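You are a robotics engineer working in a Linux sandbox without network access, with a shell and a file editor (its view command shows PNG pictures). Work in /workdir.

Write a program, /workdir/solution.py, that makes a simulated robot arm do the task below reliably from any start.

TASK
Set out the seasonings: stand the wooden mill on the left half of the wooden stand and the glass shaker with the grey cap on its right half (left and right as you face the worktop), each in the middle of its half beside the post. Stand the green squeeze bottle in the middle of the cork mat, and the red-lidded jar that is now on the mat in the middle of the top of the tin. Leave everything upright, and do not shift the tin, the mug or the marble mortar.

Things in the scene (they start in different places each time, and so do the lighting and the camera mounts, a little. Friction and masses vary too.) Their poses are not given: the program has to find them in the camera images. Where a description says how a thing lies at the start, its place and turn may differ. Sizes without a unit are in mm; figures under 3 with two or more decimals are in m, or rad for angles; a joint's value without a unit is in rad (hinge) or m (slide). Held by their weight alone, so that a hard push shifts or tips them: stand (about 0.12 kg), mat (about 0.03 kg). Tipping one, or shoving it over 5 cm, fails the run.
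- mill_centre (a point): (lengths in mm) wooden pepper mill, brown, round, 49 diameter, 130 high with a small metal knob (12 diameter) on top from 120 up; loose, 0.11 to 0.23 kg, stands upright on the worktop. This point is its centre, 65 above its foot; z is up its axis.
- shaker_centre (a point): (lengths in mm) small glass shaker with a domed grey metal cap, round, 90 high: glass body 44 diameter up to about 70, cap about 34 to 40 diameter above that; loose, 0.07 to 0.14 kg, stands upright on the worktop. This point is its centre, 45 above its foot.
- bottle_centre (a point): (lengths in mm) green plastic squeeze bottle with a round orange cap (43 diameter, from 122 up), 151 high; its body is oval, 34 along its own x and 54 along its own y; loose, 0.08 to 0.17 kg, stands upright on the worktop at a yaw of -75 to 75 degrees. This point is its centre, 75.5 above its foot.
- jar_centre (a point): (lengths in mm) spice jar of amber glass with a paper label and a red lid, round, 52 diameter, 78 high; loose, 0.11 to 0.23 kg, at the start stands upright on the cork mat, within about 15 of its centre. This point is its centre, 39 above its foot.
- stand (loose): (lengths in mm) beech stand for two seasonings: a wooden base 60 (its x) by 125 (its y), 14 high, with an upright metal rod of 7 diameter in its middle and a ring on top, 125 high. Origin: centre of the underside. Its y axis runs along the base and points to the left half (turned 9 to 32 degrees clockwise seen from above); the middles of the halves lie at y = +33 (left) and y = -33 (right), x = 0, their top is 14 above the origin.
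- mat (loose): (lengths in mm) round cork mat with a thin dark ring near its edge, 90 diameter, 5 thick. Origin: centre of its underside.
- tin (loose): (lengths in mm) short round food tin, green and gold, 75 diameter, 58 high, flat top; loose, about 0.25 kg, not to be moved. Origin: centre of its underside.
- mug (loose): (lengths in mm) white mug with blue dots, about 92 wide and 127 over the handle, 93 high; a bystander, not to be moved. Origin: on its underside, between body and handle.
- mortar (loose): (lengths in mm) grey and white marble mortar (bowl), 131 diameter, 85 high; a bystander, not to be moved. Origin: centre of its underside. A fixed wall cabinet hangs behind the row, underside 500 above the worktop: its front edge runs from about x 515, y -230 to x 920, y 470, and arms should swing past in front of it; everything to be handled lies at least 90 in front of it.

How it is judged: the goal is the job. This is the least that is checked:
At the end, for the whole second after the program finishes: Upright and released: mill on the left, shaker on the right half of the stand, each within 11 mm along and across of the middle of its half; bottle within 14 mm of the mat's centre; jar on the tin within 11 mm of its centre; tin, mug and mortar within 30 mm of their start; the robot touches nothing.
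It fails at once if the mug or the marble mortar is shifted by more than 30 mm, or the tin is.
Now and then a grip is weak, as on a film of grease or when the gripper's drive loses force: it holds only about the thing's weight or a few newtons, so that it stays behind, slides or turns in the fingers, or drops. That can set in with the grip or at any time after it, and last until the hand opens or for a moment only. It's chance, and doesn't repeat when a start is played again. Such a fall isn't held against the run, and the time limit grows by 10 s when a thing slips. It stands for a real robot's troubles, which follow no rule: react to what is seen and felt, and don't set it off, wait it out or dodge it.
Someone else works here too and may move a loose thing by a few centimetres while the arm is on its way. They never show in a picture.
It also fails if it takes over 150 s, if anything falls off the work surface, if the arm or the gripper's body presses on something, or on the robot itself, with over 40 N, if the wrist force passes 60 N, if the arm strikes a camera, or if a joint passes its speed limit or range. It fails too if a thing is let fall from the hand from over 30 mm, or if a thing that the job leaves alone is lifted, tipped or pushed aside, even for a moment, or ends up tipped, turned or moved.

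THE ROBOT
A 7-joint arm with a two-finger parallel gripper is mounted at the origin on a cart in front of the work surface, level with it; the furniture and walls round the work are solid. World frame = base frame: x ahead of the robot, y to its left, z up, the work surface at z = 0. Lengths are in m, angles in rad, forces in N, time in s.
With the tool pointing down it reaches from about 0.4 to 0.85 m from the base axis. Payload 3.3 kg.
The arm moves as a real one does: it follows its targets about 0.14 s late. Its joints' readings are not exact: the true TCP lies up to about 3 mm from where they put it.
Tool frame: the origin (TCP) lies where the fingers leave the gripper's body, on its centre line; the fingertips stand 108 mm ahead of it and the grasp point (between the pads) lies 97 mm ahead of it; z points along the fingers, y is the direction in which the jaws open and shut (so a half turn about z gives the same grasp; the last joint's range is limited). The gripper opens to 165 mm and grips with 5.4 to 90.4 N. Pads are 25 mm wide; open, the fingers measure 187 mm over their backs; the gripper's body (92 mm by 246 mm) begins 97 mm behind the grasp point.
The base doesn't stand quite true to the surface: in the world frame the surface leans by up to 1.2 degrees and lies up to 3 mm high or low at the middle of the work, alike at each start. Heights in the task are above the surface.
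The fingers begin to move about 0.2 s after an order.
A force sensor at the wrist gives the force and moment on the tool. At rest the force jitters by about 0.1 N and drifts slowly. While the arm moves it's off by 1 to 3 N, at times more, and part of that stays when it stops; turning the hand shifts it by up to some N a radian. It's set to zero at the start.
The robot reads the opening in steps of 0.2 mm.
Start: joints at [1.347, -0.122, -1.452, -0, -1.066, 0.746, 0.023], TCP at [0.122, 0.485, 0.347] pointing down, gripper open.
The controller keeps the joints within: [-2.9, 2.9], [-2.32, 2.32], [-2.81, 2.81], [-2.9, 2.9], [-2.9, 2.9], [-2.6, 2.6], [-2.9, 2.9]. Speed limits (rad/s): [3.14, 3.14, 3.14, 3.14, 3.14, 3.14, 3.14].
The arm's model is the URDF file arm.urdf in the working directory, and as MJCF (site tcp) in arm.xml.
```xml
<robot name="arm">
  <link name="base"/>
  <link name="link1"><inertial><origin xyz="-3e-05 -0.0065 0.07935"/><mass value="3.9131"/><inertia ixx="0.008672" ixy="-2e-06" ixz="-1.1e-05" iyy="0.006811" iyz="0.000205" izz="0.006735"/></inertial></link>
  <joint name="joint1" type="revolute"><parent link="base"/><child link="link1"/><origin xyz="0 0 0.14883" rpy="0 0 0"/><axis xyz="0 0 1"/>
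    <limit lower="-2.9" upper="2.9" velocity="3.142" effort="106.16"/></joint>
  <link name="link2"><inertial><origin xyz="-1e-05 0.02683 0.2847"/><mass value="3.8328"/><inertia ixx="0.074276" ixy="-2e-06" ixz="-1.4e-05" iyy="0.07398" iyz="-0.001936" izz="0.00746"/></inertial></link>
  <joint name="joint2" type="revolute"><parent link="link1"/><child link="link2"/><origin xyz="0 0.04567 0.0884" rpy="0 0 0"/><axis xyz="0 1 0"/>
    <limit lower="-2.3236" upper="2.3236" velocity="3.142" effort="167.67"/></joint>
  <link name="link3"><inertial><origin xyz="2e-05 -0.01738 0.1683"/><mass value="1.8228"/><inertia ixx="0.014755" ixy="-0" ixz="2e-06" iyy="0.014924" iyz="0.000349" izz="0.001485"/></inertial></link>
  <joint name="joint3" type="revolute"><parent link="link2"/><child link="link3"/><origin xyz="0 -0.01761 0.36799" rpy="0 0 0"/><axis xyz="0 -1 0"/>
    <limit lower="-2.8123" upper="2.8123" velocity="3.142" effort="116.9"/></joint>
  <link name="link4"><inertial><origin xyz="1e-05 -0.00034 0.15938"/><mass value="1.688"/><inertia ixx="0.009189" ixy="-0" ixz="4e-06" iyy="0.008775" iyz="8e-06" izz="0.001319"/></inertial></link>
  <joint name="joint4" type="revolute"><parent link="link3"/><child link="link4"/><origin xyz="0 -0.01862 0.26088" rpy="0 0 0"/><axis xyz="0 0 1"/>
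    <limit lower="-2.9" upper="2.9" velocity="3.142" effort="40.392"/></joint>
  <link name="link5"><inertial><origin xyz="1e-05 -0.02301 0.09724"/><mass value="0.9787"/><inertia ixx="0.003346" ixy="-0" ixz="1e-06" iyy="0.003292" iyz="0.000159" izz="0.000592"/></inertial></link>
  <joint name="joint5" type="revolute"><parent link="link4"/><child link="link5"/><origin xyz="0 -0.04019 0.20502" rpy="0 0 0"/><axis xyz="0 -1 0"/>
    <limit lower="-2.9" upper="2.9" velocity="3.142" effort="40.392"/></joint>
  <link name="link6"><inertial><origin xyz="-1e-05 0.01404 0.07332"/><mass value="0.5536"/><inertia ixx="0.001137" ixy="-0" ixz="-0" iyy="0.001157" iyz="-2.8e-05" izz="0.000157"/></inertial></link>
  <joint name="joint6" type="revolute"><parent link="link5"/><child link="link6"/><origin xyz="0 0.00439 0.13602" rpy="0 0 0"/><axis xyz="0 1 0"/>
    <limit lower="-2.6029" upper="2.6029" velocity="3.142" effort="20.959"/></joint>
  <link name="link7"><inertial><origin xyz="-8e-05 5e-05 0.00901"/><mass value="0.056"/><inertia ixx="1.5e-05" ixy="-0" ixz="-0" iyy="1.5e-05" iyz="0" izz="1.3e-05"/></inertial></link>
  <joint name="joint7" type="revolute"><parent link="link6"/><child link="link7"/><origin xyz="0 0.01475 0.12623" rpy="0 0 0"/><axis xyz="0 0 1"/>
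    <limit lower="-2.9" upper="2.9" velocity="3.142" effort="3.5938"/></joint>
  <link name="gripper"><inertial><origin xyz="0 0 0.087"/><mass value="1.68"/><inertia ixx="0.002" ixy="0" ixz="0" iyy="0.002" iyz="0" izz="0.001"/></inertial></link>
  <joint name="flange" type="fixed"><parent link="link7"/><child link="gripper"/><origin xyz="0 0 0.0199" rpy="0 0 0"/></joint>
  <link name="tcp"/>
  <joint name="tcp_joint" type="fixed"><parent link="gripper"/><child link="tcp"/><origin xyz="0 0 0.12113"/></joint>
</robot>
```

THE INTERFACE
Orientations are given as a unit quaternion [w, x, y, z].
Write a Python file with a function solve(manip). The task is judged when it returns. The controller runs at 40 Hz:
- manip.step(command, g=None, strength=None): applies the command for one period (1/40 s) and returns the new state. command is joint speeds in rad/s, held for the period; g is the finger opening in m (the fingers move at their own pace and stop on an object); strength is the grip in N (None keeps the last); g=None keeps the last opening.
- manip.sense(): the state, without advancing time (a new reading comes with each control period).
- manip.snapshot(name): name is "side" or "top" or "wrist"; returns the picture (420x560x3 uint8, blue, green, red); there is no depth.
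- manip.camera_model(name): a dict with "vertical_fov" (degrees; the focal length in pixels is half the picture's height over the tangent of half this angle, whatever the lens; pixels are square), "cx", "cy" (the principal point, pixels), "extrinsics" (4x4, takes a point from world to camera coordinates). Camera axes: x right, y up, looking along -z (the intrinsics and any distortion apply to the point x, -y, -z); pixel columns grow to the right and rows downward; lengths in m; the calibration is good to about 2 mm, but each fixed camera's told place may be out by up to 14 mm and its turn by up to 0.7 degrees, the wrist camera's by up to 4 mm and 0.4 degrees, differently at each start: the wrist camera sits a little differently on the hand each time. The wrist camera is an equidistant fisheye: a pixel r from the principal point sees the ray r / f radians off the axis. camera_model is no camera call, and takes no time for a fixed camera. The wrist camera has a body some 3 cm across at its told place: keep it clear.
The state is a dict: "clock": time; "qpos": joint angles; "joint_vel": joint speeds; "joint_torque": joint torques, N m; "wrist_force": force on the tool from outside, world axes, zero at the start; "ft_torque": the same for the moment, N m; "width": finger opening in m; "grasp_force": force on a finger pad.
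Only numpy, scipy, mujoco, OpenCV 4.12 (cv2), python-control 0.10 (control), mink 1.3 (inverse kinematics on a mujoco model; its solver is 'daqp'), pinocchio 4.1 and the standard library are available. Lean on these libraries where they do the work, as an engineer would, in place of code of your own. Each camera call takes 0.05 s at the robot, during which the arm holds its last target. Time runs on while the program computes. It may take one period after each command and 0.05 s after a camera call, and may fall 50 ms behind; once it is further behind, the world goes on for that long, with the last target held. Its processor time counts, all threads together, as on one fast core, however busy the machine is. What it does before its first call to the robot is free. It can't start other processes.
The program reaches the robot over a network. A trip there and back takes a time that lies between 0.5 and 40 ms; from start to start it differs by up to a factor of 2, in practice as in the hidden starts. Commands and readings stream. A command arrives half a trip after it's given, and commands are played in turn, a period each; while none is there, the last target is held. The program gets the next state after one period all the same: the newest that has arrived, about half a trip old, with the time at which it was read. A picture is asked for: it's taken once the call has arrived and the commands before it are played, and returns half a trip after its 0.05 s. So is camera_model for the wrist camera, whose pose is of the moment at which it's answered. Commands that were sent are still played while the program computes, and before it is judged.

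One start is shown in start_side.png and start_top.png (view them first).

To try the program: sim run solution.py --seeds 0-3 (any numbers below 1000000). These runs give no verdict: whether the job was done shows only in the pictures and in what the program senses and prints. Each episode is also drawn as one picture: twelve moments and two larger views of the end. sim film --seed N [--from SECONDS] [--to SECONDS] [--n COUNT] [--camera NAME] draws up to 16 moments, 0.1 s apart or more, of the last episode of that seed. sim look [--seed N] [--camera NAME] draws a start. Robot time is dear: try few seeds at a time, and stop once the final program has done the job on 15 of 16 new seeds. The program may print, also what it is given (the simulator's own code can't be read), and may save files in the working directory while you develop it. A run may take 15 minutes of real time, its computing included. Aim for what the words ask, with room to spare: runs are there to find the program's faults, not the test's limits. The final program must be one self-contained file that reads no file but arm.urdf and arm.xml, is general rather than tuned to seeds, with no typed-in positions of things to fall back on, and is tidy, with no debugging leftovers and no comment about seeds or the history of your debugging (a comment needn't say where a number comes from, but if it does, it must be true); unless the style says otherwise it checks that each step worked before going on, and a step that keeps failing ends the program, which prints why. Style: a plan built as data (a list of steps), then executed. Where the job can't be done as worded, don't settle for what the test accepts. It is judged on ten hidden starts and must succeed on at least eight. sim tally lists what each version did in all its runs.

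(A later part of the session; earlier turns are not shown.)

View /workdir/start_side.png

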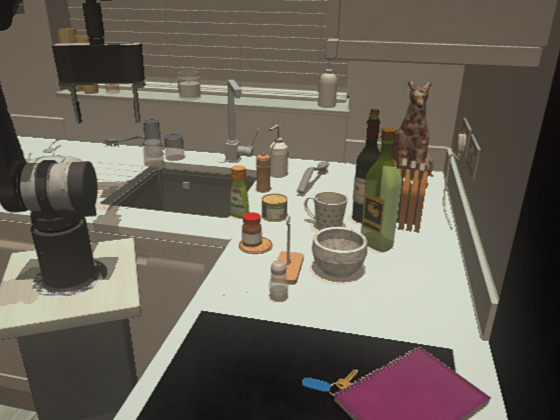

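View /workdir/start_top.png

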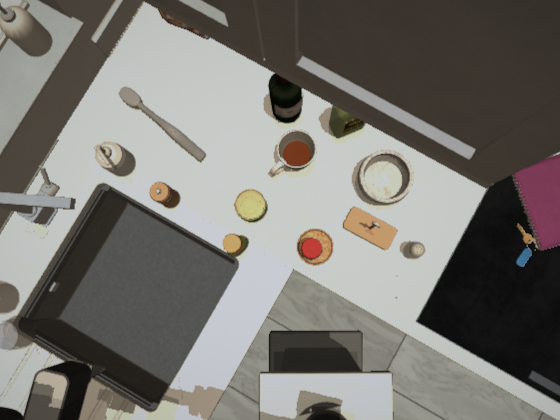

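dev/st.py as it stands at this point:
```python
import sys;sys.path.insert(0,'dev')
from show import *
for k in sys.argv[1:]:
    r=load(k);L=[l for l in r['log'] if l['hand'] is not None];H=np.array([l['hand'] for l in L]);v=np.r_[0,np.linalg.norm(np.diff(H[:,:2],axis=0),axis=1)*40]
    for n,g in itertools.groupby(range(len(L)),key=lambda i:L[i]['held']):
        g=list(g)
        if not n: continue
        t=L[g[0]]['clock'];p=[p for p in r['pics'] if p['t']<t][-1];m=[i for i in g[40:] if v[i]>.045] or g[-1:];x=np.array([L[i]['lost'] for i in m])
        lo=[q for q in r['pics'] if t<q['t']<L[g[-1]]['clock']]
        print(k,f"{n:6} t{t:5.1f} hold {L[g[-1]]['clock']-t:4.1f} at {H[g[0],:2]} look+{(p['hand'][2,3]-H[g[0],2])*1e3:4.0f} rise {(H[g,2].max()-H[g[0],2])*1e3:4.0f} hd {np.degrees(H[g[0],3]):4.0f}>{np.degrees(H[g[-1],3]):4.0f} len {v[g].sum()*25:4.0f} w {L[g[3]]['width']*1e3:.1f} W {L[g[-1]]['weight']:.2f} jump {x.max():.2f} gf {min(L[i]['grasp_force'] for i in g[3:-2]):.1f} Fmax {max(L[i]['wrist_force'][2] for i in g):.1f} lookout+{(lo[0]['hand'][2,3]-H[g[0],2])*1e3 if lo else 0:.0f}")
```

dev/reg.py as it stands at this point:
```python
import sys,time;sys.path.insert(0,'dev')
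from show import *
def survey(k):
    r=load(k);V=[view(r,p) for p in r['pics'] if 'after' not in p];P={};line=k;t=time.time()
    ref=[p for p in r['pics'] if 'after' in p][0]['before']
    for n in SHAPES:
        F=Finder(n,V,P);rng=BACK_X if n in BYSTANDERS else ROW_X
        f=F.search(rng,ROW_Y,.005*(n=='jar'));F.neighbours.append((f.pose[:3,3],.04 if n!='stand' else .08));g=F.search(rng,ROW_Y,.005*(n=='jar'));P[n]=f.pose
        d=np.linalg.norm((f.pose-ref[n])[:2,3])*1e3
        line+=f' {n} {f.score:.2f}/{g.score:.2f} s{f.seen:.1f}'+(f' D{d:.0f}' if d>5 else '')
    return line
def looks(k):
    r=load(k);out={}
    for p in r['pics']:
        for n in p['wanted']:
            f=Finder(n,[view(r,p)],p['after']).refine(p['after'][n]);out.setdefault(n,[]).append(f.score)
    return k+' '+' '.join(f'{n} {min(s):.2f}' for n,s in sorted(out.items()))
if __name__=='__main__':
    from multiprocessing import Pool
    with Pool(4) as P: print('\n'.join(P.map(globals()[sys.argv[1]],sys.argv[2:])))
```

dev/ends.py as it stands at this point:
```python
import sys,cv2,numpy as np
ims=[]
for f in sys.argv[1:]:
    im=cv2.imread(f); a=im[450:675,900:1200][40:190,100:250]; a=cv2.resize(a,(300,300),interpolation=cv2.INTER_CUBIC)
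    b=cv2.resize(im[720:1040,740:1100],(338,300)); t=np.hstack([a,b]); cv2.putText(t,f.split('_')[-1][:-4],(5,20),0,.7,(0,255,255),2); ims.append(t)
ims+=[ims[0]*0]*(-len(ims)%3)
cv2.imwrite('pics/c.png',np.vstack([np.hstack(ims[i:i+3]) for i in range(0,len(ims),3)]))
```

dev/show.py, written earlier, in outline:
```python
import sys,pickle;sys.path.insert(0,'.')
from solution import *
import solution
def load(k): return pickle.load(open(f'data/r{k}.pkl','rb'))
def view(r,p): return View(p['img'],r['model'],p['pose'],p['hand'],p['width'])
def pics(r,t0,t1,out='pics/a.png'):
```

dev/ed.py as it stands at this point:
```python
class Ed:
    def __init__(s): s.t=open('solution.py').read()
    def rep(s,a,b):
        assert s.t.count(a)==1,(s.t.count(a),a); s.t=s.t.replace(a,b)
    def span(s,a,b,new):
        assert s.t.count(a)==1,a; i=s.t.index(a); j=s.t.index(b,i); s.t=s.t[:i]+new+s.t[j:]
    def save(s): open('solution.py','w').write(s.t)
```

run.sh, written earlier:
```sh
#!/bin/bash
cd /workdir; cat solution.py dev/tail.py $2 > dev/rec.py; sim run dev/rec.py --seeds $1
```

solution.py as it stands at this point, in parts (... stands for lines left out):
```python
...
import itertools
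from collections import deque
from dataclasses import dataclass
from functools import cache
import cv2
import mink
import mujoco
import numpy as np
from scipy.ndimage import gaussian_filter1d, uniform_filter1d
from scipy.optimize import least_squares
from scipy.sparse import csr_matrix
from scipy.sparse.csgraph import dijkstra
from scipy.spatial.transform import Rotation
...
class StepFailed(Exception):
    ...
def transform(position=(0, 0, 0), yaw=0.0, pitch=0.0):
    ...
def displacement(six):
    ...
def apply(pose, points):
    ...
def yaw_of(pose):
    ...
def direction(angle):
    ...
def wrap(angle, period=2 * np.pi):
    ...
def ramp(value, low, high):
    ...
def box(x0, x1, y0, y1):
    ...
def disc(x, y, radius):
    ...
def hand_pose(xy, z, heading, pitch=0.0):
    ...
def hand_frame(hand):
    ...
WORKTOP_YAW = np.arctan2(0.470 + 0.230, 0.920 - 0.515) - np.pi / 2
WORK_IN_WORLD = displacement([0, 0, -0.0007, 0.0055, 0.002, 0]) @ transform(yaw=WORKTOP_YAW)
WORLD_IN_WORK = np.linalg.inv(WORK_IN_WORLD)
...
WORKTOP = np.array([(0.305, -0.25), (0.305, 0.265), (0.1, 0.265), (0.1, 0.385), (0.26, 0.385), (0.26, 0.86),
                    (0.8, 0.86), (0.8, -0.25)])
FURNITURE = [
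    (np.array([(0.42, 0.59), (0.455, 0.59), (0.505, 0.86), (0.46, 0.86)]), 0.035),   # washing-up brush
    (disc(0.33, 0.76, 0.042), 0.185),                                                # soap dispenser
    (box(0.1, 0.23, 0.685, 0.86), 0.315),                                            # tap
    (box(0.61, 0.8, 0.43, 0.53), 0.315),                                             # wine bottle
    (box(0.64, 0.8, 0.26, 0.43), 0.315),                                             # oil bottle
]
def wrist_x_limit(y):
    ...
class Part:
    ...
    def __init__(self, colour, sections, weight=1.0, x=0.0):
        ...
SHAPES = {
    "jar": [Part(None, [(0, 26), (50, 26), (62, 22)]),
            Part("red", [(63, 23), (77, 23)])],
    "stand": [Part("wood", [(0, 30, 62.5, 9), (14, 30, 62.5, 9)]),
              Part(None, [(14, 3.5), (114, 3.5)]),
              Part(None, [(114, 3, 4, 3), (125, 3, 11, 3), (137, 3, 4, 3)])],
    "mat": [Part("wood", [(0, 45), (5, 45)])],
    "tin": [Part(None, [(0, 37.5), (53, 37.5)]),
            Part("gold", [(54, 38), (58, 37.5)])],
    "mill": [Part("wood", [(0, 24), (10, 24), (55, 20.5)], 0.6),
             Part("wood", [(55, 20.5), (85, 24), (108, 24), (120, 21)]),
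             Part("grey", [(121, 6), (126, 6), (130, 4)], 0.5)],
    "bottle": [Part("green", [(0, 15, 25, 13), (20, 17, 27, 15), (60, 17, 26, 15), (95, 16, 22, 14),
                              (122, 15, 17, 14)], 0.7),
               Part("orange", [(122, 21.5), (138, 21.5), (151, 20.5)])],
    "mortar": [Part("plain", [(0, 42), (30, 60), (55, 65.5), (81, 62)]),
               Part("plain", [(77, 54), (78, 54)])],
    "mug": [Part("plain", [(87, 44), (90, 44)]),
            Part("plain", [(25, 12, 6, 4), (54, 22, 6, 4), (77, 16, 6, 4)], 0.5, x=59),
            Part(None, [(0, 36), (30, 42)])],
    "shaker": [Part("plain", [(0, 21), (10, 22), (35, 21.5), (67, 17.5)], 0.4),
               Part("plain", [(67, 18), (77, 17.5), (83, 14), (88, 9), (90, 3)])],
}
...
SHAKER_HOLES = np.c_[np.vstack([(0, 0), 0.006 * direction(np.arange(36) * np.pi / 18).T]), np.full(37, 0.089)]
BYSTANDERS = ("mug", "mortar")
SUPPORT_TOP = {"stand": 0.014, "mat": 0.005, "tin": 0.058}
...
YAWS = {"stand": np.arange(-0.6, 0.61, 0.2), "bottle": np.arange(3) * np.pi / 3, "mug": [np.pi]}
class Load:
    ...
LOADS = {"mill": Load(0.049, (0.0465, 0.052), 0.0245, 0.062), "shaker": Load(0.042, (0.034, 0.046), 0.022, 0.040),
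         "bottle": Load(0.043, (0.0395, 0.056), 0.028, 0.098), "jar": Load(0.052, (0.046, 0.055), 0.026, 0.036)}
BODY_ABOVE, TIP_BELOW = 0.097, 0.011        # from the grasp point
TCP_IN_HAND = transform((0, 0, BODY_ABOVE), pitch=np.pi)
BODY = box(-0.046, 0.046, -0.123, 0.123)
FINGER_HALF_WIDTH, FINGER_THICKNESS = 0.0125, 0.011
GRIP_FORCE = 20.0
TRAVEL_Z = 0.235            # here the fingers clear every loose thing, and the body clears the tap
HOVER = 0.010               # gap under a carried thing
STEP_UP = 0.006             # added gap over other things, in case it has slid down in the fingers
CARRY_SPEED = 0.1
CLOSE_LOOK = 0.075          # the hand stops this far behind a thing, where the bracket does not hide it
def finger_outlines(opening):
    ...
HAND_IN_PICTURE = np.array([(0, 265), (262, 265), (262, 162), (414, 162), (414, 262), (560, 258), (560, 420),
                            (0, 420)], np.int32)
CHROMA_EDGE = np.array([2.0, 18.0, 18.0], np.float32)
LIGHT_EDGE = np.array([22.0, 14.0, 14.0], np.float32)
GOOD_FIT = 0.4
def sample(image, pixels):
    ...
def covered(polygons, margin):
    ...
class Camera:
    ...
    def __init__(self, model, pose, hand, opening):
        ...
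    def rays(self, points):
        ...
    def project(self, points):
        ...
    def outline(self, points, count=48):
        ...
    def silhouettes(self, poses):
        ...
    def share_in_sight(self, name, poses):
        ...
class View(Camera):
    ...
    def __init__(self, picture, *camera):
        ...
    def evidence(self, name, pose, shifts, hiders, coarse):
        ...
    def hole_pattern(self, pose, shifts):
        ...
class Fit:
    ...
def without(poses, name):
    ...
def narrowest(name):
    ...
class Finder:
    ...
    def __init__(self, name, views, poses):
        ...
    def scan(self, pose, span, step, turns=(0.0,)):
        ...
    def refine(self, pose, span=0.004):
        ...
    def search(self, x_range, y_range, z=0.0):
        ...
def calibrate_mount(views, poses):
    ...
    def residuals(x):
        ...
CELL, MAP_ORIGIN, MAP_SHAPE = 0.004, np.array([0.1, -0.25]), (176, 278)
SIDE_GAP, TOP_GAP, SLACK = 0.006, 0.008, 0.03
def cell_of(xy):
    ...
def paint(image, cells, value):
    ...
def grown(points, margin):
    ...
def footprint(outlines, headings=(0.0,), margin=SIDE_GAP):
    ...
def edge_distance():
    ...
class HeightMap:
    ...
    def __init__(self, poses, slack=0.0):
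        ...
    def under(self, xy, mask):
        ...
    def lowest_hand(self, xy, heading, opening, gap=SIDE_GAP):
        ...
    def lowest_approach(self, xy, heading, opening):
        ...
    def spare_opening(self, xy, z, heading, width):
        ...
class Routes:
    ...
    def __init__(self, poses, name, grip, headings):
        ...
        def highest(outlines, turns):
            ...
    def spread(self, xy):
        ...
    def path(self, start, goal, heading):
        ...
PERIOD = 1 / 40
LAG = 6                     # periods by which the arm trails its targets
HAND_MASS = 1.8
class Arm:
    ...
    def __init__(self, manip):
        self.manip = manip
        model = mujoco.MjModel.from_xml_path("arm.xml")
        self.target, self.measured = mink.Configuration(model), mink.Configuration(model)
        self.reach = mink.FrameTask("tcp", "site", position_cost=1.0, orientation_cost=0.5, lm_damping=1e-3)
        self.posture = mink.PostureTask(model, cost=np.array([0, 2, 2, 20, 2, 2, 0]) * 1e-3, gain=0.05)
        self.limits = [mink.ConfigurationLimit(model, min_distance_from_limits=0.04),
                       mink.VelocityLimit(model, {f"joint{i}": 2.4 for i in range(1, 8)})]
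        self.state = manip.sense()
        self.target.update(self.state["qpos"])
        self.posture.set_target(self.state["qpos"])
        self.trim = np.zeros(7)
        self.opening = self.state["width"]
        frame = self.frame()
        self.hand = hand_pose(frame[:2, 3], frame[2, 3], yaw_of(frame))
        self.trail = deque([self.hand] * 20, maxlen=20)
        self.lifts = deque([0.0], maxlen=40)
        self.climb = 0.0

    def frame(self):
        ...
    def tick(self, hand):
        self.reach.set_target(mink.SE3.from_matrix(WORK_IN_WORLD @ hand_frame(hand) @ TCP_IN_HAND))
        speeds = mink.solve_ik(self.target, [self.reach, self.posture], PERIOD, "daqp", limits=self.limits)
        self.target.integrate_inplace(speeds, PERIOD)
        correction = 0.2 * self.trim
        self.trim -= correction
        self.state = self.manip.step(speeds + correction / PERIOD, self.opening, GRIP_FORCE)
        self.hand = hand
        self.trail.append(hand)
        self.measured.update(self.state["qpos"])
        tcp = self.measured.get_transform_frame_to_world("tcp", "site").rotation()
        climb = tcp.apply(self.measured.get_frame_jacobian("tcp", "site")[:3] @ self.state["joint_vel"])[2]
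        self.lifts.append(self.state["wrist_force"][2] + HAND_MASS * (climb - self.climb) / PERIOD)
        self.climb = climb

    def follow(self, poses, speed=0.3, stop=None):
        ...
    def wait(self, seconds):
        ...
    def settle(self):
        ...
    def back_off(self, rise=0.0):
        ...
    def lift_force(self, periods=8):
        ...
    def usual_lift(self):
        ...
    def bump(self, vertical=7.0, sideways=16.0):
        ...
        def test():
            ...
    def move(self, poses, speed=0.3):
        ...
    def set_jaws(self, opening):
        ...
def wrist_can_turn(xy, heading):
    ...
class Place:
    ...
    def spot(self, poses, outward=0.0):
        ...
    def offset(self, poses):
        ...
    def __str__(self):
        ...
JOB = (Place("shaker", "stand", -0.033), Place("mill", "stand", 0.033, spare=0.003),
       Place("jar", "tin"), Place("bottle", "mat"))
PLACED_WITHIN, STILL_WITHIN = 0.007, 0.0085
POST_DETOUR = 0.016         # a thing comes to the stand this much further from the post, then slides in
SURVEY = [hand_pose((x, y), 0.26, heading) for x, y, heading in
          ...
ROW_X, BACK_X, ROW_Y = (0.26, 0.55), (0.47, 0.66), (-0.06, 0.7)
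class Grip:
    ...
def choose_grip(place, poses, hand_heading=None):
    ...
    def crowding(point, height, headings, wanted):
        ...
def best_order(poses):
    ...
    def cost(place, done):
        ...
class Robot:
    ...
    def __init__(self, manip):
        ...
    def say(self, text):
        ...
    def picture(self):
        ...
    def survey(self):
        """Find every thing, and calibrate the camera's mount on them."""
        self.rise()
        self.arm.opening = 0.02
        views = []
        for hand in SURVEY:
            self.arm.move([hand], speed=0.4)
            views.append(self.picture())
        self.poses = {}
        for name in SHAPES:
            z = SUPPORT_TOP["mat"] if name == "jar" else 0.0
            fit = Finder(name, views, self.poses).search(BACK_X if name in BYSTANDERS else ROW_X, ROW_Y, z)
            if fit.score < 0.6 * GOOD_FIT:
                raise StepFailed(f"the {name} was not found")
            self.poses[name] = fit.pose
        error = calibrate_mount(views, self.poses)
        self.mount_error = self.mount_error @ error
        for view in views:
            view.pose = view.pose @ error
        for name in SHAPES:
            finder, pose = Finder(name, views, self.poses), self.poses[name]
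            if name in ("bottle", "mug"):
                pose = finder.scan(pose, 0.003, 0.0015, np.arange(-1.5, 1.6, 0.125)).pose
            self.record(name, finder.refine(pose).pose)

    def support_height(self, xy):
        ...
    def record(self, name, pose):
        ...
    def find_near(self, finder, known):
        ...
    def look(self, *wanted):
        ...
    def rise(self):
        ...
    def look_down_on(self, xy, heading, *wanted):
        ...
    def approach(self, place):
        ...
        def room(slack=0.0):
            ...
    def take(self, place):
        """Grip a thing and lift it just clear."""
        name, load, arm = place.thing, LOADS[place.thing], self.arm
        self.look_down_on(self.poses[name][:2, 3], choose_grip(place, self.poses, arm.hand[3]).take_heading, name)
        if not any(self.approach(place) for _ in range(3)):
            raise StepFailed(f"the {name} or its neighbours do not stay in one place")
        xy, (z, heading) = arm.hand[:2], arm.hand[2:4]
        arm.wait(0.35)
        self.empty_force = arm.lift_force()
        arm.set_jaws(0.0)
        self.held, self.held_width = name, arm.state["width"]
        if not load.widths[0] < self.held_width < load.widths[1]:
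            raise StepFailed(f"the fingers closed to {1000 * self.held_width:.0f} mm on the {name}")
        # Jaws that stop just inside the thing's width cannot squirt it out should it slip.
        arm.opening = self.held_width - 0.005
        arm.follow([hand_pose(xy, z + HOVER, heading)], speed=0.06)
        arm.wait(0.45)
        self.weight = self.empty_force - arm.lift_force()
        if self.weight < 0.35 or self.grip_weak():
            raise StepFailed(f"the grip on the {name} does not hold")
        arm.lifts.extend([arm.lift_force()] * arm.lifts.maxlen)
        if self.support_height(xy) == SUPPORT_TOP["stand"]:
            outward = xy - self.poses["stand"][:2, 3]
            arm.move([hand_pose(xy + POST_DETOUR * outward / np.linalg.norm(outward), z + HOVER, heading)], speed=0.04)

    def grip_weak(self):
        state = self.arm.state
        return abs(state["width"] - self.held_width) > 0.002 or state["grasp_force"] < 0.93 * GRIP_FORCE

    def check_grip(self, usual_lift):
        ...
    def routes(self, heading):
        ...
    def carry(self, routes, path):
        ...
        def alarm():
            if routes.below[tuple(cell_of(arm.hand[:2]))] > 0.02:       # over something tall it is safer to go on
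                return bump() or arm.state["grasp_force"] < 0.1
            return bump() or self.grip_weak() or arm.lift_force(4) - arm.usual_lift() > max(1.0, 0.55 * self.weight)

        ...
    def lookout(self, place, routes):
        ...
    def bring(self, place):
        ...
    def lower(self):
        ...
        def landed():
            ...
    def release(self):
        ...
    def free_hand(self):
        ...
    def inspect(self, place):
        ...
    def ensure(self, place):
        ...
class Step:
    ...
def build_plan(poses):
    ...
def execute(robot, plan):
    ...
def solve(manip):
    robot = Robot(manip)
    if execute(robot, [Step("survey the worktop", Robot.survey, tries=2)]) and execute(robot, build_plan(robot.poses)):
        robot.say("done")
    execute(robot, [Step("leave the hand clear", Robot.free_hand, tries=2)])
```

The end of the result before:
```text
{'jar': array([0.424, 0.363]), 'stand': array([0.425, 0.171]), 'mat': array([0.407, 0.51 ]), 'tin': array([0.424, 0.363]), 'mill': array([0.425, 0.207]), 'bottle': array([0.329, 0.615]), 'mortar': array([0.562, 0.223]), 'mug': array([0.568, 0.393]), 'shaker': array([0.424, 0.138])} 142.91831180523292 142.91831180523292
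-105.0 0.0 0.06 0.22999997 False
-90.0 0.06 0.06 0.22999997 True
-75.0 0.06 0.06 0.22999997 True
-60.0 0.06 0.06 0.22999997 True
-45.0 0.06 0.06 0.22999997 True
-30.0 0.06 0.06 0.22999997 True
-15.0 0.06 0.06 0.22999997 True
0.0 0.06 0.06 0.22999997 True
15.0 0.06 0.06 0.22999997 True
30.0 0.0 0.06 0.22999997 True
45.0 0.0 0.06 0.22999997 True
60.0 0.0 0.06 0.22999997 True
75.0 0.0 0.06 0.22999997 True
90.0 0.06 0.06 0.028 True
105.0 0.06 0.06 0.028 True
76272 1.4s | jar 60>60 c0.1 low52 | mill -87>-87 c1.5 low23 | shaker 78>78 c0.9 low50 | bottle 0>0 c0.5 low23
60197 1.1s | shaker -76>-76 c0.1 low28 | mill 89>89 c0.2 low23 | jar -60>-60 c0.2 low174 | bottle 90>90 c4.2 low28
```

```bash
cd /workdir; dev/run.sh 10-17 > /tmp/o1; grep -v -e 'check the' -e 'stand the' -e printed -e 'leave the' -e 'survey the' -e drawn /tmp/o1 | sed 's/(forces.*limit)//'; grep drawn /tmp/o1 | head -1
```

```text
seed 10: ran (93.97 s, 9.47 s of it while the program computed)
  peaks : {'wrist_N': 14.54, 'joint_speed': 0.69}
     36.3 s  the shaker stands 0.7 mm from its spot
     51.8 s  the jar stands 1.1 mm from its spot
     70.1 s  the bottle stands 1.2 mm from its spot
     88.2 s  the mill stands 1.9 mm from its spot
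     92.6 s  done
    rec 28487
seed 11: ran (86.63 s, 9.62 s of it while the program computed)
  peaks : {'wrist_N': 14.37, 'joint_speed': 0.73}
     32.8 s  the jar stands 1.7 mm from its spot
     46.5 s  the bottle stands 1.6 mm from its spot
     61.0 s  the shaker stands 2.3 mm from its spot
     81.4 s  the mill stands 1.8 mm from its spot
     85.2 s  done
    rec 33279
seed 12: ran (100.47 s, 9.79 s of it while the program computed)
  peaks : {'wrist_N': 15.5, 'joint_speed': 0.59}
     26.5 s  failed: the grip on the jar does not hold
     46.9 s  the jar stands 1.0 mm from its spot
     60.7 s  the bottle stands 0.3 mm from its spot
     79.9 s  the mill stands 3.6 mm from its spot
     95.0 s  the shaker stands 2.8 mm from its spot
     99.0 s  done
    rec 55771
seed 13: ran (103.63 s, 10.12 s of it while the program computed)
  peaks : {'wrist_N': 13.57, 'joint_speed': 0.68}; upsets: ['mill was moved 32 mm at 4.7 s']
     33.8 s  the mill stands 2.2 mm from its spot
     41.5 s  failed: the grip on the shaker does not hold
     57.4 s  the shaker stands 0.8 mm from its spot
     65.6 s  failed: the jar slipped
     84.2 s  the jar stands 1.1 mm from its spot
     98.5 s  the bottle stands 1.1 mm from its spot
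    102.2 s  done
    rec 73927
seed 14: ran (88.34 s, 9.89 s of it while the program computed)
  peaks : {'wrist_N': 15.57, 'joint_speed': 0.59}
     35.7 s  the jar stands 1.0 mm from its spot
     54.7 s  the mill stands 3.1 mm from its spot
     69.0 s  the shaker stands 1.8 mm from its spot
     82.9 s  the bottle stands 0.8 mm from its spot
     86.9 s  done
    rec 14030
seed 15: ran (85.87 s, 9.88 s of it while the program computed)
  peaks : {'wrist_N': 14.97, 'joint_speed': 0.61}
     33.4 s  the jar stands 0.7 mm from its spot
     49.8 s  the bottle stands 1.2 mm from its spot
     64.5 s  the mill stands 4.4 mm from its spot
     80.3 s  the shaker stands 1.0 mm from its spot
     84.5 s  done
    rec 82102
seed 16: ran (89.66 s, 10.37 s of it while the program computed)
  peaks : {'wrist_N': 13.0, 'joint_speed': 0.69}; upsets: ['mill was moved 20 mm at 34.3 s']
     33.4 s  the jar stands 1.4 mm from its spot
     35.4 s  the mill is 20 mm from where it was expected
     49.9 s  the mill stands 2.1 mm from its spot
     63.3 s  the bottle stands 2.7 mm from its spot
     83.2 s  the shaker stands 1.9 mm from its spot
     88.3 s  done
    rec 46030
seed 17: ran (97.77 s, 9.82 s of it while the program computed)
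  peaks : {'wrist_N': 15.98, 'joint_speed': 0.6}
     28.3 s  stopped to weigh the jar
     35.5 s  the jar stands 1.3 mm from its spot
     43.2 s  failed: the grip on the bottle does not hold
     60.5 s  the bottle stands 1.3 mm from its spot
     75.5 s  the mill stands 2.5 mm from its spot
     92.3 s  the shaker stands 1.3 mm from its spot
     96.3 s  done
    rec 31824
8 run
seed 10 drawn, picture: /workdir/pics/film_25_10.png
```

```bash
cd /workdir; K="28487 33279 55771 73927 14030 82102 46030 31824"; export OMP_NUM_THREADS=1; python dev/st.py $K | cut -c1-170; python dev/reg.py survey $K; python dev/reg.py looks $K; python dev/ends.py pics/film_25_*
python - <<'E'
import sys;sys.path.insert(0,'dev')
from show import *
ims=[]
for k,a,b in (('55771',24,29),('73927',39,44),('73927',62.5,67.5),('31824',41,46)):
    trace(load(k),a,b,'/tmp/t.png');ims.append(cv2.resize(cv2.imread('/tmp/t.png'),(950,620),interpolation=cv2.INTER_AREA))
cv2.imwrite('pics/b.png',np.vstack([np.hstack(ims[:2]),np.hstack(ims[2:])]))
E
```

View /workdir/pics/b.png

View /workdir/pics/c.png

```text
28487 shaker t 26.0 hold  7.5 at [0.309 0.434] look+   5 rise   30 hd  -90>-105 len  344 w 41.1 W 1.18 jump 0.64 gf 19.7 Fmax 14.6 lookout+10
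28487 jar    t 43.3 hold  5.8 at [0.418 0.467] look+   4 rise   69 hd  -60> -60 len  173 w 51.3 W 2.19 jump 0.67 gf 20.0 Fmax 13.1 lookout+10
28487 bottle t 58.3 hold  9.2 at [0.421 0.043] look+   1 rise   30 hd   90>  90 len  549 w 42.0 W 1.86 jump 0.57 gf 20.0 Fmax 11.7 lookout+10
28487 mill   t 77.0 hold  8.5 at [0.352 0.568] look+   0 rise   30 hd  -75> -90 len  438 w 48.6 W 1.85 jump 0.71 gf 20.0 Fmax 14.2 lookout+10
33279 jar    t 24.7 hold  5.4 at [0.394 0.271] look+  25 rise   69 hd  -75> -75 len  160 w 51.3 W 1.44 jump 0.43 gf 20.0 Fmax 14.7 lookout+16
33279 bottle t 38.6 hold  5.2 at [0.287 0.4  ] look+   0 rise   21 hd  -15> -15 len  163 w 42.0 W 0.84 jump 0.43 gf 20.0 Fmax 10.9 lookout+20
33279 shaker t 52.5 hold  5.7 at [0.311 0.535] look+   0 rise   30 hd  -75> -93 len  170 w 41.5 W 0.74 jump 0.51 gf 19.8 Fmax 10.0 lookout+10
33279 mill   t 67.8 hold 10.9 at [0.427 0.033] look+  -1 rise   30 hd   72>  74 len  672 w 48.6 W 2.44 jump 0.78 gf 20.0 Fmax 10.6 lookout+9
55771 jar    t 25.7 hold  1.8 at [0.437 0.468] look+ 133 rise   10 hd    0>   0 len    0 w 51.1 W 1.61 jump 15.51 gf 13.0 Fmax 14.4 lookout+0
55771 jar    t 35.5 hold  8.7 at [0.439 0.469] look+ 133 rise   69 hd    0>   0 len  470 w 51.1 W 1.68 jump 0.84 gf 20.0 Fmax 13.0 lookout+21
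55771 bottle t 53.3 hold  4.7 at [0.352 0.416] look+  61 rise   21 hd   90>  90 len  111 w 42.0 W 1.41 jump 0.52 gf 20.0 Fmax 10.5 lookout+10
55771 mill   t 68.3 hold  8.9 at [0.365 0.615] look+  38 rise   30 hd  -89> -89 len  483 w 48.6 W 1.54 jump 0.80 gf 20.0 Fmax 12.9 lookout+10
55771 shaker t 87.1 hold  5.1 at [0.473 0.1  ] look+   0 rise   30 hd   90>  76 len  115 w 40.3 W 1.43 jump 0.41 gf 19.7 Fmax 15.4 lookout+10
73927 mill   t 24.8 hold  6.4 at [0.29  0.383] look+   0 rise   30 hd  -88> -87 len  227 w 48.6 W 1.74 jump 0.51 gf 20.0 Fmax 9.3 lookout+10
73927 shaker t 40.6 hold  1.1 at [0.432 0.022] look+  -0 rise   10 hd   62>  62 len    0 w 41.1 W -4.26 jump 0.55 gf 8.2 Fmax 4.9 lookout+0
73927 shaker t 48.8 hold  5.9 at [0.43  0.021] look+   0 rise   30 hd   62>  63 len  189 w 40.5 W 1.58 jump 0.59 gf 19.8 Fmax 13.7 lookout+10
73927 jar    t 63.9 hold  2.9 at [0.403 0.5  ] look+  40 rise   10 hd   90>  90 len    0 w 51.3 W 1.96 jump -0.23 gf 15.4 Fmax 2.2 lookout+0
73927 jar    t 74.4 hold  7.2 at [0.404 0.5  ] look+  40 rise   69 hd   90>  90 len  313 w 51.1 W 2.24 jump 0.88 gf 20.0 Fmax 11.8 lookout+5
73927 bottle t 91.3 hold  4.6 at [0.33  0.582] look+ 132 rise   21 hd    0>   0 len  106 w 42.0 W 1.45 jump 0.56 gf 20.0 Fmax 10.8 lookout+21
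14030 jar    t 25.9 hold  7.2 at [0.419 0.486] look+  25 rise   69 hd  -75> -75 len  299 w 51.5 W 1.36 jump 0.50 gf 20.0 Fmax 15.1 lookout+5
14030 mill   t 42.7 hold  9.3 at [0.469 0.093] look+   0 rise   30 hd   91>  91 len  526 w 48.6 W 1.91 jump 0.58 gf 20.0 Fmax 11.2 lookout+10
14030 shaker t 60.5 hold  5.7 at [0.271 0.335] look+   0 rise   30 hd   45>  74 len  167 w 41.1 W 1.24 jump 0.84 gf 19.7 Fmax 13.2 lookout+10
14030 bottle t 74.8 hold  5.5 at [0.356 0.598] look+   0 rise   21 hd   45>  45 len  184 w 42.0 W 1.38 jump 0.55 gf 19.9 Fmax 9.8 lookout+9
82102 jar    t 25.1 hold  5.7 at [0.418 0.295] look+   4 rise   69 hd  -75> -75 len  167 w 51.3 W 1.73 jump 0.69 gf 20.0 Fmax 15.3 lookout+16
82102 bottle t 40.2 hold  7.0 at [0.438 0.005] look+   1 rise   21 hd   75>  75 len  355 w 42.0 W 1.18 jump 0.69 gf 20.0 Fmax 12.9 lookout+21
82102 mill   t 55.7 hold  6.1 at [0.334 0.413] look+   9 rise   30 hd   75>  73 len  204 w 48.6 W 1.03 jump 0.58 gf 20.0 Fmax 10.2 lookout+10
82102 shaker t 71.4 hold  6.2 at [0.34  0.577] look+  -0 rise   30 hd  -75> -93 len  217 w 40.3 W 1.12 jump 0.87 gf 19.7 Fmax 10.0 lookout+15
46030 jar    t 25.7 hold  5.1 at [0.36  0.465] look+ 133 rise   69 hd   15>  15 len  128 w 51.1 W 1.68 jump 0.71 gf 20.0 Fmax 13.0 lookout+16
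46030 mill   t 39.6 hold  7.6 at [0.489 0.045] look+   1 rise   30 hd   79>  79 len  355 w 48.6 W 1.83 jump 0.56 gf 20.0 Fmax 13.3 lookout+10
46030 bottle t 56.0 hold  4.7 at [0.289 0.401] look+   1 rise   21 hd  -30> -30 len  107 w 42.0 W 1.03 jump 0.25 gf 20.0 Fmax 11.9 lookout+10
46030 shaker t 70.0 hold 10.5 at [0.33  0.616] look+   0 rise   30 hd   94>  94 len  622 w 40.9 W 1.40 jump 0.66 gf 19.7 Fmax 12.0 lookout+24
31824 jar    t 25.4 hold  7.4 at [0.375 0.334] look+ 112 rise   69 hd  -75> -75 len  241 w 51.3 W 2.19 jump 0.57 gf 9.9 Fmax 16.2 lookout+5
31824 bottle t 42.3 hold  1.8 at [0.437 0.034] look+   1 rise   10 hd  105> 105 len    0 w 42.0 W 1.77 jump 3.13 gf 16.5 Fmax 2.1 lookout+0
31824 bottle t 50.7 hold  7.2 at [0.438 0.034] look+   0 rise   21 hd  105> 105 len  363 w 42.0 W 1.70 jump 0.69 gf 20.0 Fmax 14.3 lookout+10
31824 mill   t 66.8 hold  6.0 at [0.315 0.414] look+ 118 rise   30 hd   79>  79 len  204 w 48.6 W 2.24 jump 0.44 gf 20.0 Fmax 9.0 lookout+10
31824 shaker t 82.9 hold  6.7 at [0.345 0.597] look+  60 rise   30 hd  -60> -86 len  258 w 41.3 W 1.56 jump 0.69 gf 19.7 Fmax 10.5 lookout+15
28487 jar 0.76/0.04 s2.6 stand 0.54/0.20 s3.3 mat 0.63/0.21 s2.4 tin 0.57/0.08 s2.7 mill 0.51/0.16 s2.2 bottle 0.54/0.16 s2.4 mortar 0.49/0.19 s3.3 mug 0.48/0.23 s3.5 shaker 0.47/0.21 s5.9
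33279 jar 0.73/0.04 s3.0 stand 0.53/0.20 s3.1 mat 0.52/0.19 s2.4 tin 0.59/0.11 s3.9 mill 0.48/0.18 s2.2 bottle 0.52/0.15 s2.3 mortar 0.50/0.24 s3.4 mug 0.48/0.22 s3.5 shaker 0.36/0.22 s4.6
55771 jar 0.72/0.05 s2.6 stand 0.65/0.21 s3.8 mat 0.63/0.14 s2.6 tin 0.60/0.12 s3.0 mill 0.50/0.15 s2.2 bottle 0.57/0.17 s2.9 mortar 0.51/0.21 s3.4 mug 0.50/0.22 s3.4 shaker 0.53/0.20 s5.1
73927 jar 0.67/0.05 s2.7 stand 0.41/0.14 s3.7 mat 0.52/0.12 s2.5 tin 0.50/0.12 s3.0 mill 0.27/0.17 s1.7 bottle 0.53/0.12 s2.5 mortar 0.46/0.21 s3.4 mug 0.45/0.20 s3.4 shaker 0.41/0.22 s4.5 D7
14030 jar 0.69/0.06 s2.4 stand 0.51/0.17 s2.8 mat 0.55/0.13 s2.6 tin 0.60/0.11 s3.9 mill 0.41/0.16 s2.4 bottle 0.58/0.11 s2.5 mortar 0.53/0.20 s3.5 mug 0.50/0.24 s2.5 shaker 0.51/0.18 s3.3
82102 jar 0.58/0.02 s3.0 stand 0.45/0.17 s2.9 D5 mat 0.53/0.09 s2.9 tin 0.55/0.12 s3.7 mill 0.30/0.16 s2.7 bottle 0.47/0.13 s2.1 mortar 0.47/0.20 s3.2 mug 0.47/0.25 s3.4 shaker 0.37/0.22 s4.5 D6
46030 jar 0.75/0.05 s3.8 stand 0.65/0.18 s3.8 mat 0.63/0.20 s2.4 tin 0.62/0.13 s2.7 mill 0.36/0.13 s2.2 bottle 0.55/0.15 s2.4 mortar 0.50/0.20 s3.3 mug 0.57/0.23 s3.5 shaker 0.52/0.22 s4.5
31824 jar 0.64/0.05 s2.5 stand 0.52/0.18 s3.2 mat 0.60/0.22 s2.0 tin 0.48/0.12 s3.6 mill 0.42/0.19 s2.6 bottle 0.52/0.19 s2.3 D5 mortar 0.52/0.21 s3.3 mug 0.48/0.21 s3.4 shaker 0.47/0.19 s4.5 D5
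28487 bottle 0.48 jar 0.74 mat 0.59 mill 0.48 shaker 0.65 stand 0.53 tin 0.59
33279 bottle 0.54 jar 0.74 mat 0.63 mill 0.52 shaker 0.65 stand 0.46 tin 0.59
55771 bottle 0.56 jar 0.75 mat 0.62 mill 0.49 shaker 0.70 stand 0.45 tin 0.59
73927 bottle 0.38 jar 0.71 mat 0.57 mill 0.47 shaker 0.58 stand 0.53 tin 0.51
14030 bottle 0.36 jar 0.69 mat 0.52 mill 0.38 shaker 0.63 stand 0.41 tin 0.46
82102 bottle 0.41 jar 0.68 mat 0.57 mill 0.45 shaker 0.65 stand 0.41 tin 0.51
46030 bottle 0.43 jar 0.71 mat 0.55 mill 0.47 shaker 0.64 stand 0.40 tin 0.48
31824 bottle 0.46 jar 0.76 mat 0.64 mill 0.48 shaker 0.66 stand 0.49 tin 0.50
```

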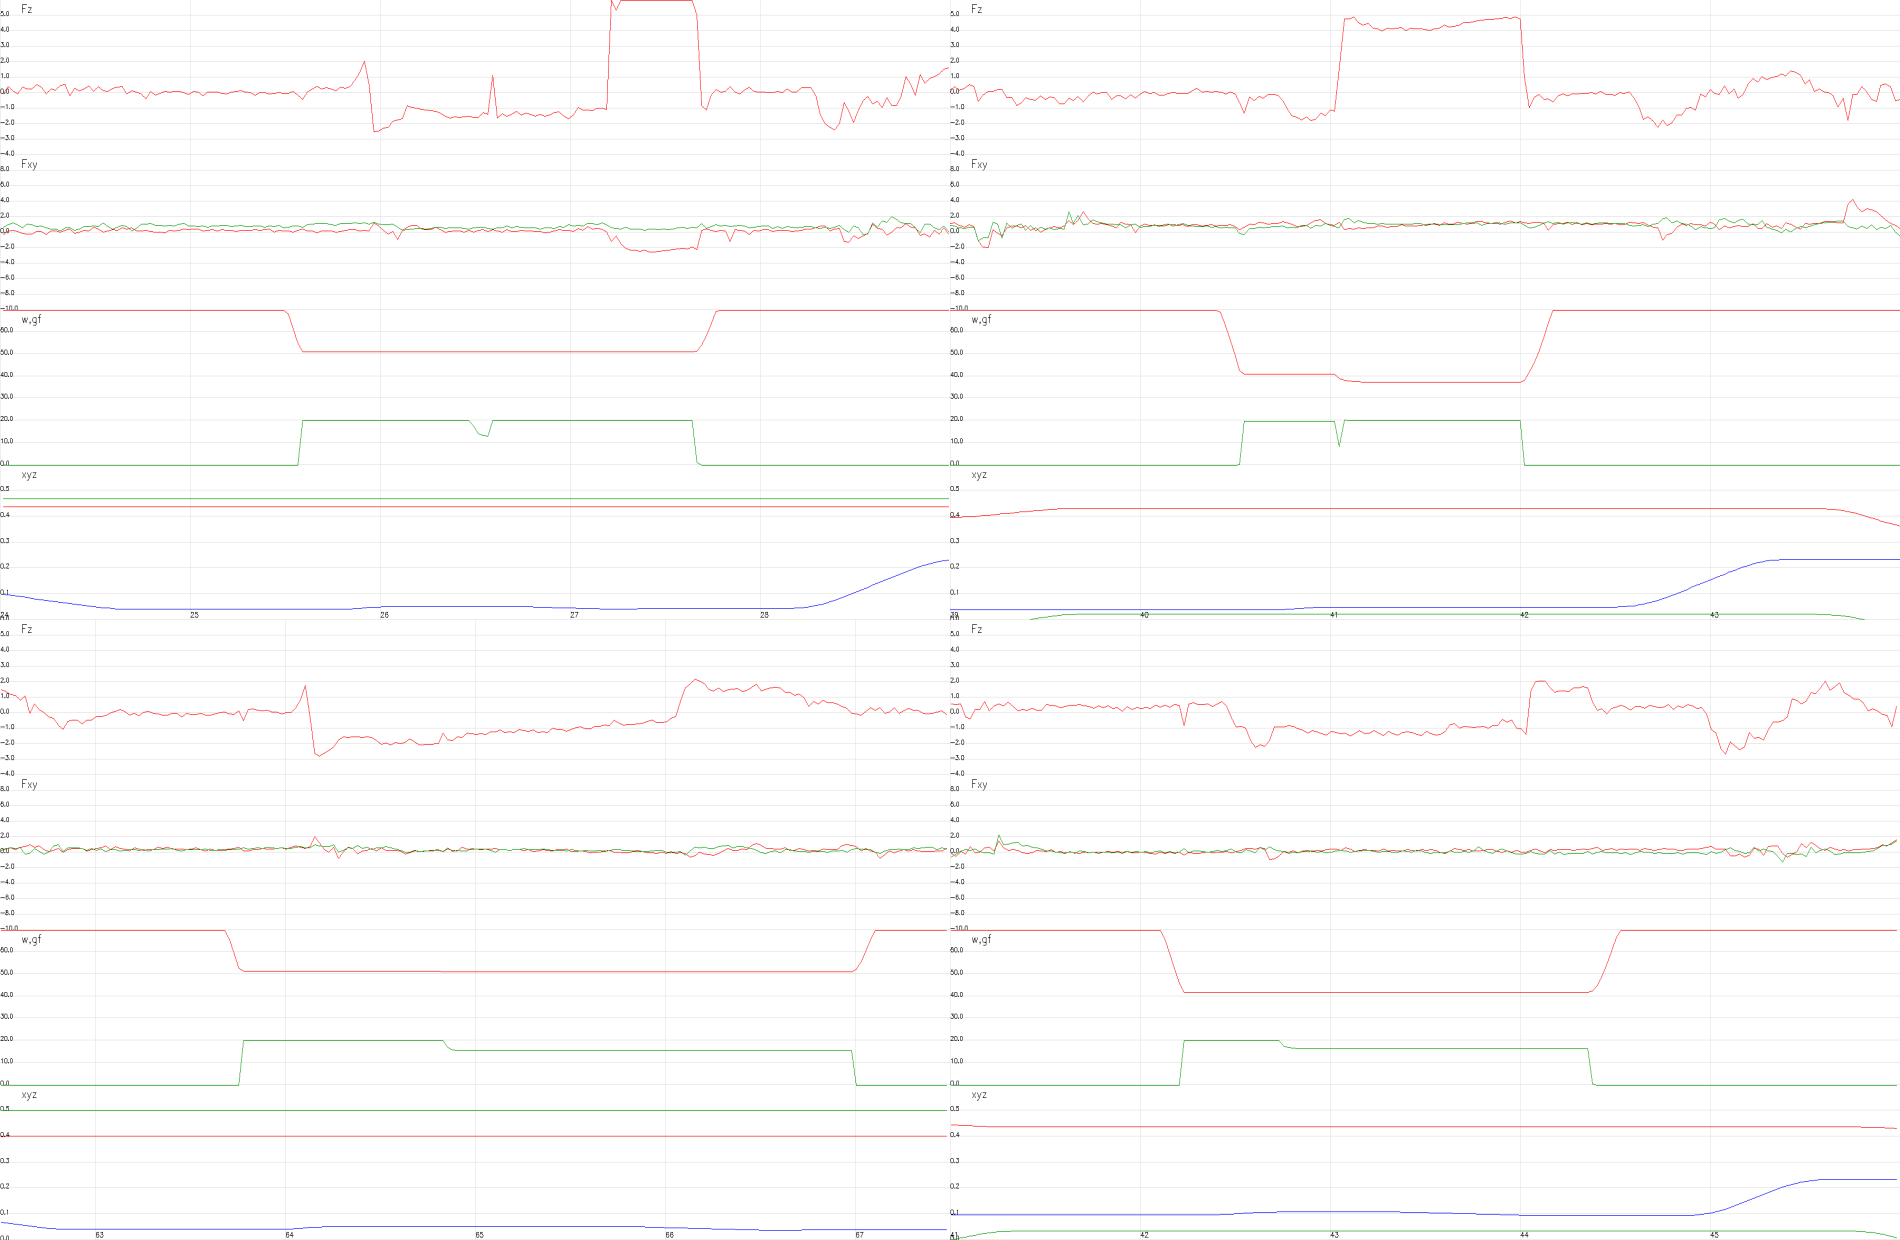

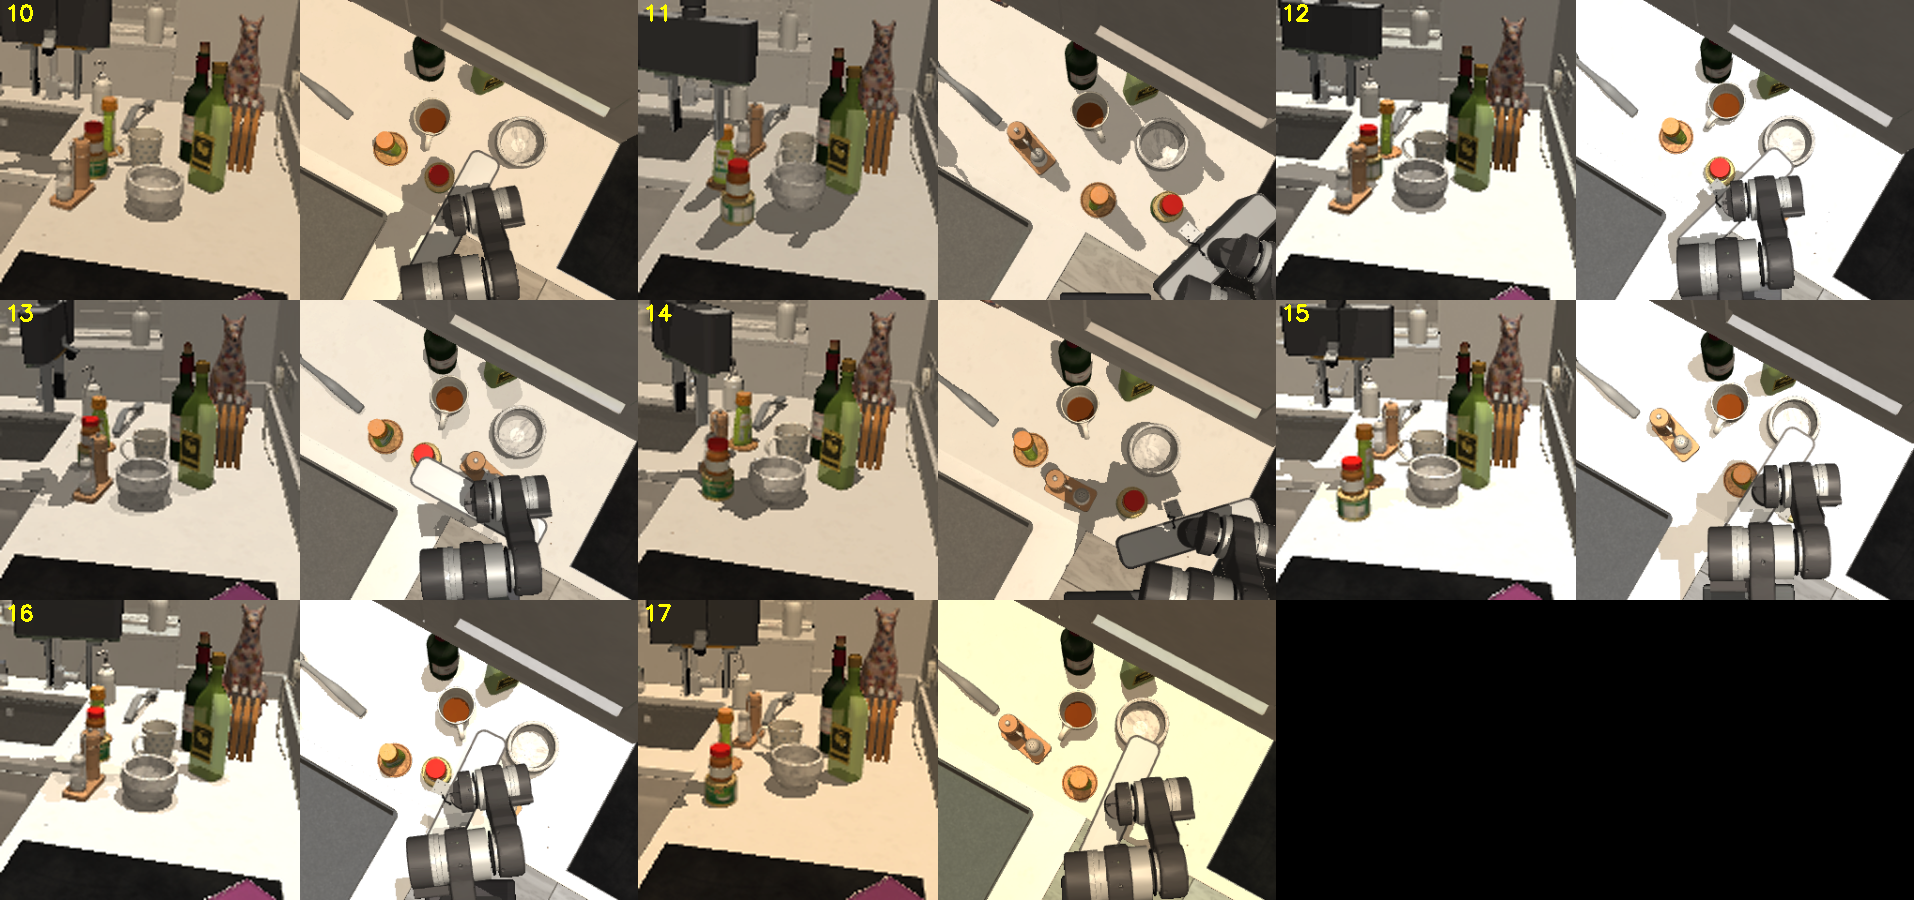

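```bash
cd /workdir; python - <<'E'
import sys;sys.path.insert(0,'dev')
from ed import Ed
e=Ed()
e.rep('''        self.climb = 0.0
''','''        self.climb = 0.0
        self.weakest_grip = 0.0
''')
e.rep('''        self.trail.append(hand)
''','''        self.trail.append(hand)
        self.weakest_grip = min(self.weakest_grip, self.state["grasp_force"])
''')
e.rep('''        state = self.arm.state
        return abs(state["width"] - self.held_width) > 0.002 or state["grasp_force"] < 0.93 * GRIP_FORCE''','''        return abs(self.arm.state["width"] - self.held_width) > 0.002 or self.arm.weakest_grip < 0.96 * GRIP_FORCE''')
e.rep('''        self.held, self.held_width = name, arm.state["width"]
''','''        self.held, self.held_width, arm.weakest_grip = name, arm.state["width"], arm.state["grasp_force"]
''')
e.rep('''            if routes.below[tuple(cell_of(arm.hand[:2]))] > 0.02:       # over something tall it is safer to go on''','''            if routes.below[tuple(cell_of(arm.trail[-LAG][:2]))] > 0.02:    # over something tall it is safer to go on''')
e.span('        error = calibrate_mount(views, self.poses)','        for name in SHAPES:\n            finder','''            if name in ("tin", "shaker"):       # once on the large things, to sharpen the search, and once on all
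                error = calibrate_mount(views, self.poses)
                self.mount_error = self.mount_error @ error
                for view in views:
                    view.pose = view.pose @ error
''')
e.save()
E
cat > dev/inj1.py <<'E'

def _hook(rec):
    step=rec.step; S=dict(done=set(),n=0,t=0)
    def f(c,g=None,s=None):
        r=rec.robot
        if r and r.held and r.held not in S['done']:
            a=r.arm; v=np.linalg.norm(a.trail[-1][:2]-a.trail[-2][:2])*40
            S['n']+=v>.05
            up=a.hand[2]-r.grip.height
            if (S['n']>22 and r.held!='jar') or (r.held=='jar' and up>.034): S['done'].add(r.held);S['n']=0;S['t']=10; print('inject',r.held,a.state['clock'])
        if S['t']>0: S['t']-=1; g=r.held_width+.002
        return step(c,g,s)
    rec.step=f
E
cat > dev/inj2.py <<'E'

def _hook(rec):
    low=Robot.lower; done=set()
    def lower(self):
        if self.held not in done and self.held!='bottle':
            done.add(self.held); a=self.arm; a.move([a.hand+(.011,0,0,0,0)],.04)
        low(self)
    Robot.lower=lower
E
F='grep -v -e check.the -e printed -e leave.the -e survey.the'
dev/run.sh 18-19 dev/inj1.py | $F; dev/run.sh 20 dev/inj2.py | $F
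```

```text
seed 18: stopped at 51.00 s: the arm or the gripper's body pressed on something with over 40 N (arm wrist1 on wall_far_c26) (51.0 s, 9.33 s of it while the program computed)
  peaks (forces smoothed over 0.04 s; joint_speed as a share of its limit): {'wrist_N': 9.76, 'joint_speed': 0.59}; upsets: ['mill was moved 35 mm at 21.9 s']
      9.5 s  stand the mill on the stand
     23.1 s  the mill is 34 mm from where it was expected
    inject mill 29.9333
     31.1 s  failed: the mill slipped
     47.6 s  the mill stands 3.8 mm from its spot
     47.6 s  stand the jar on the tin
seed 19: ran (159.31 s, 11.28 s of it while the program computed)
  peaks (forces smoothed over 0.04 s; joint_speed as a share of its limit): {'wrist_N': 34.04, 'joint_speed': 0.61}
      9.5 s  stand the jar on the tin
    inject jar 27.8083
     28.5 s  failed: the jar slid down or touched something
     32.6 s  the jar is 13 mm from where it was expected
     38.7 s  failed: the grip on the jar does not hold
     48.6 s  failed: the grip on the jar does not hold
     52.4 s  the jar is 14 mm from where it was expected
     67.2 s  the jar stands 1.1 mm from its spot
     67.2 s  stand the bottle on the mat
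    inject bottle 74.4083
     75.1 s  failed: the bottle slid down or touched something
     89.8 s  the bottle stands 1.6 mm from its spot
     89.8 s  stand the mill on the stand
    inject mill 98.55
     99.3 s  failed: the mill slid down or touched something
    117.6 s  the mill stands 1.8 mm from its spot
    117.6 s  stand the shaker on the stand
    inject shaker 126.05
    127.2 s  failed: the shaker slipped
    130.8 s  the shaker is 22 mm from where it was expected
    136.3 s  failed: the shaker slid down or touched something
    153.4 s  the shaker stands 1.1 mm from its spot
    157.8 s  done
    rec 32097
seed 18 drawn, picture: /workdir/pics/film_27_18.png
seed 19 drawn, picture: /workdir/pics/film_27_19.png
2 run
seed 20: ran (85.99 s, 9.99 s of it while the program computed)
  peaks (forces smoothed over 0.04 s; joint_speed as a share of its limit): {'wrist_N': 12.23, 'joint_speed': 0.59}; upsets: ['mill was moved 26 mm at 2.7 s']
      9.5 s  stand the shaker on the stand
     34.3 s  failed: the shaker stands 11 mm from its spot
     41.4 s  failed: the grip on the shaker does not hold
     60.1 s  the shaker stands 0.8 mm from its spot
     60.1 s  stand the mill on the stand
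     76.6 s  failed: the mill stands 14 mm from its spot
     80.5 s  failed: the hand touched something on its way
     82.6 s  failed: the hand touched something on its way
     84.6 s  failed: the hand touched something on its way
     84.6 s  giving up: could not stand the mill on the stand, because the hand touched something on its way
    rec 26341
seed 20 drawn, picture: /workdir/pics/film_28_20.png
1 run
```

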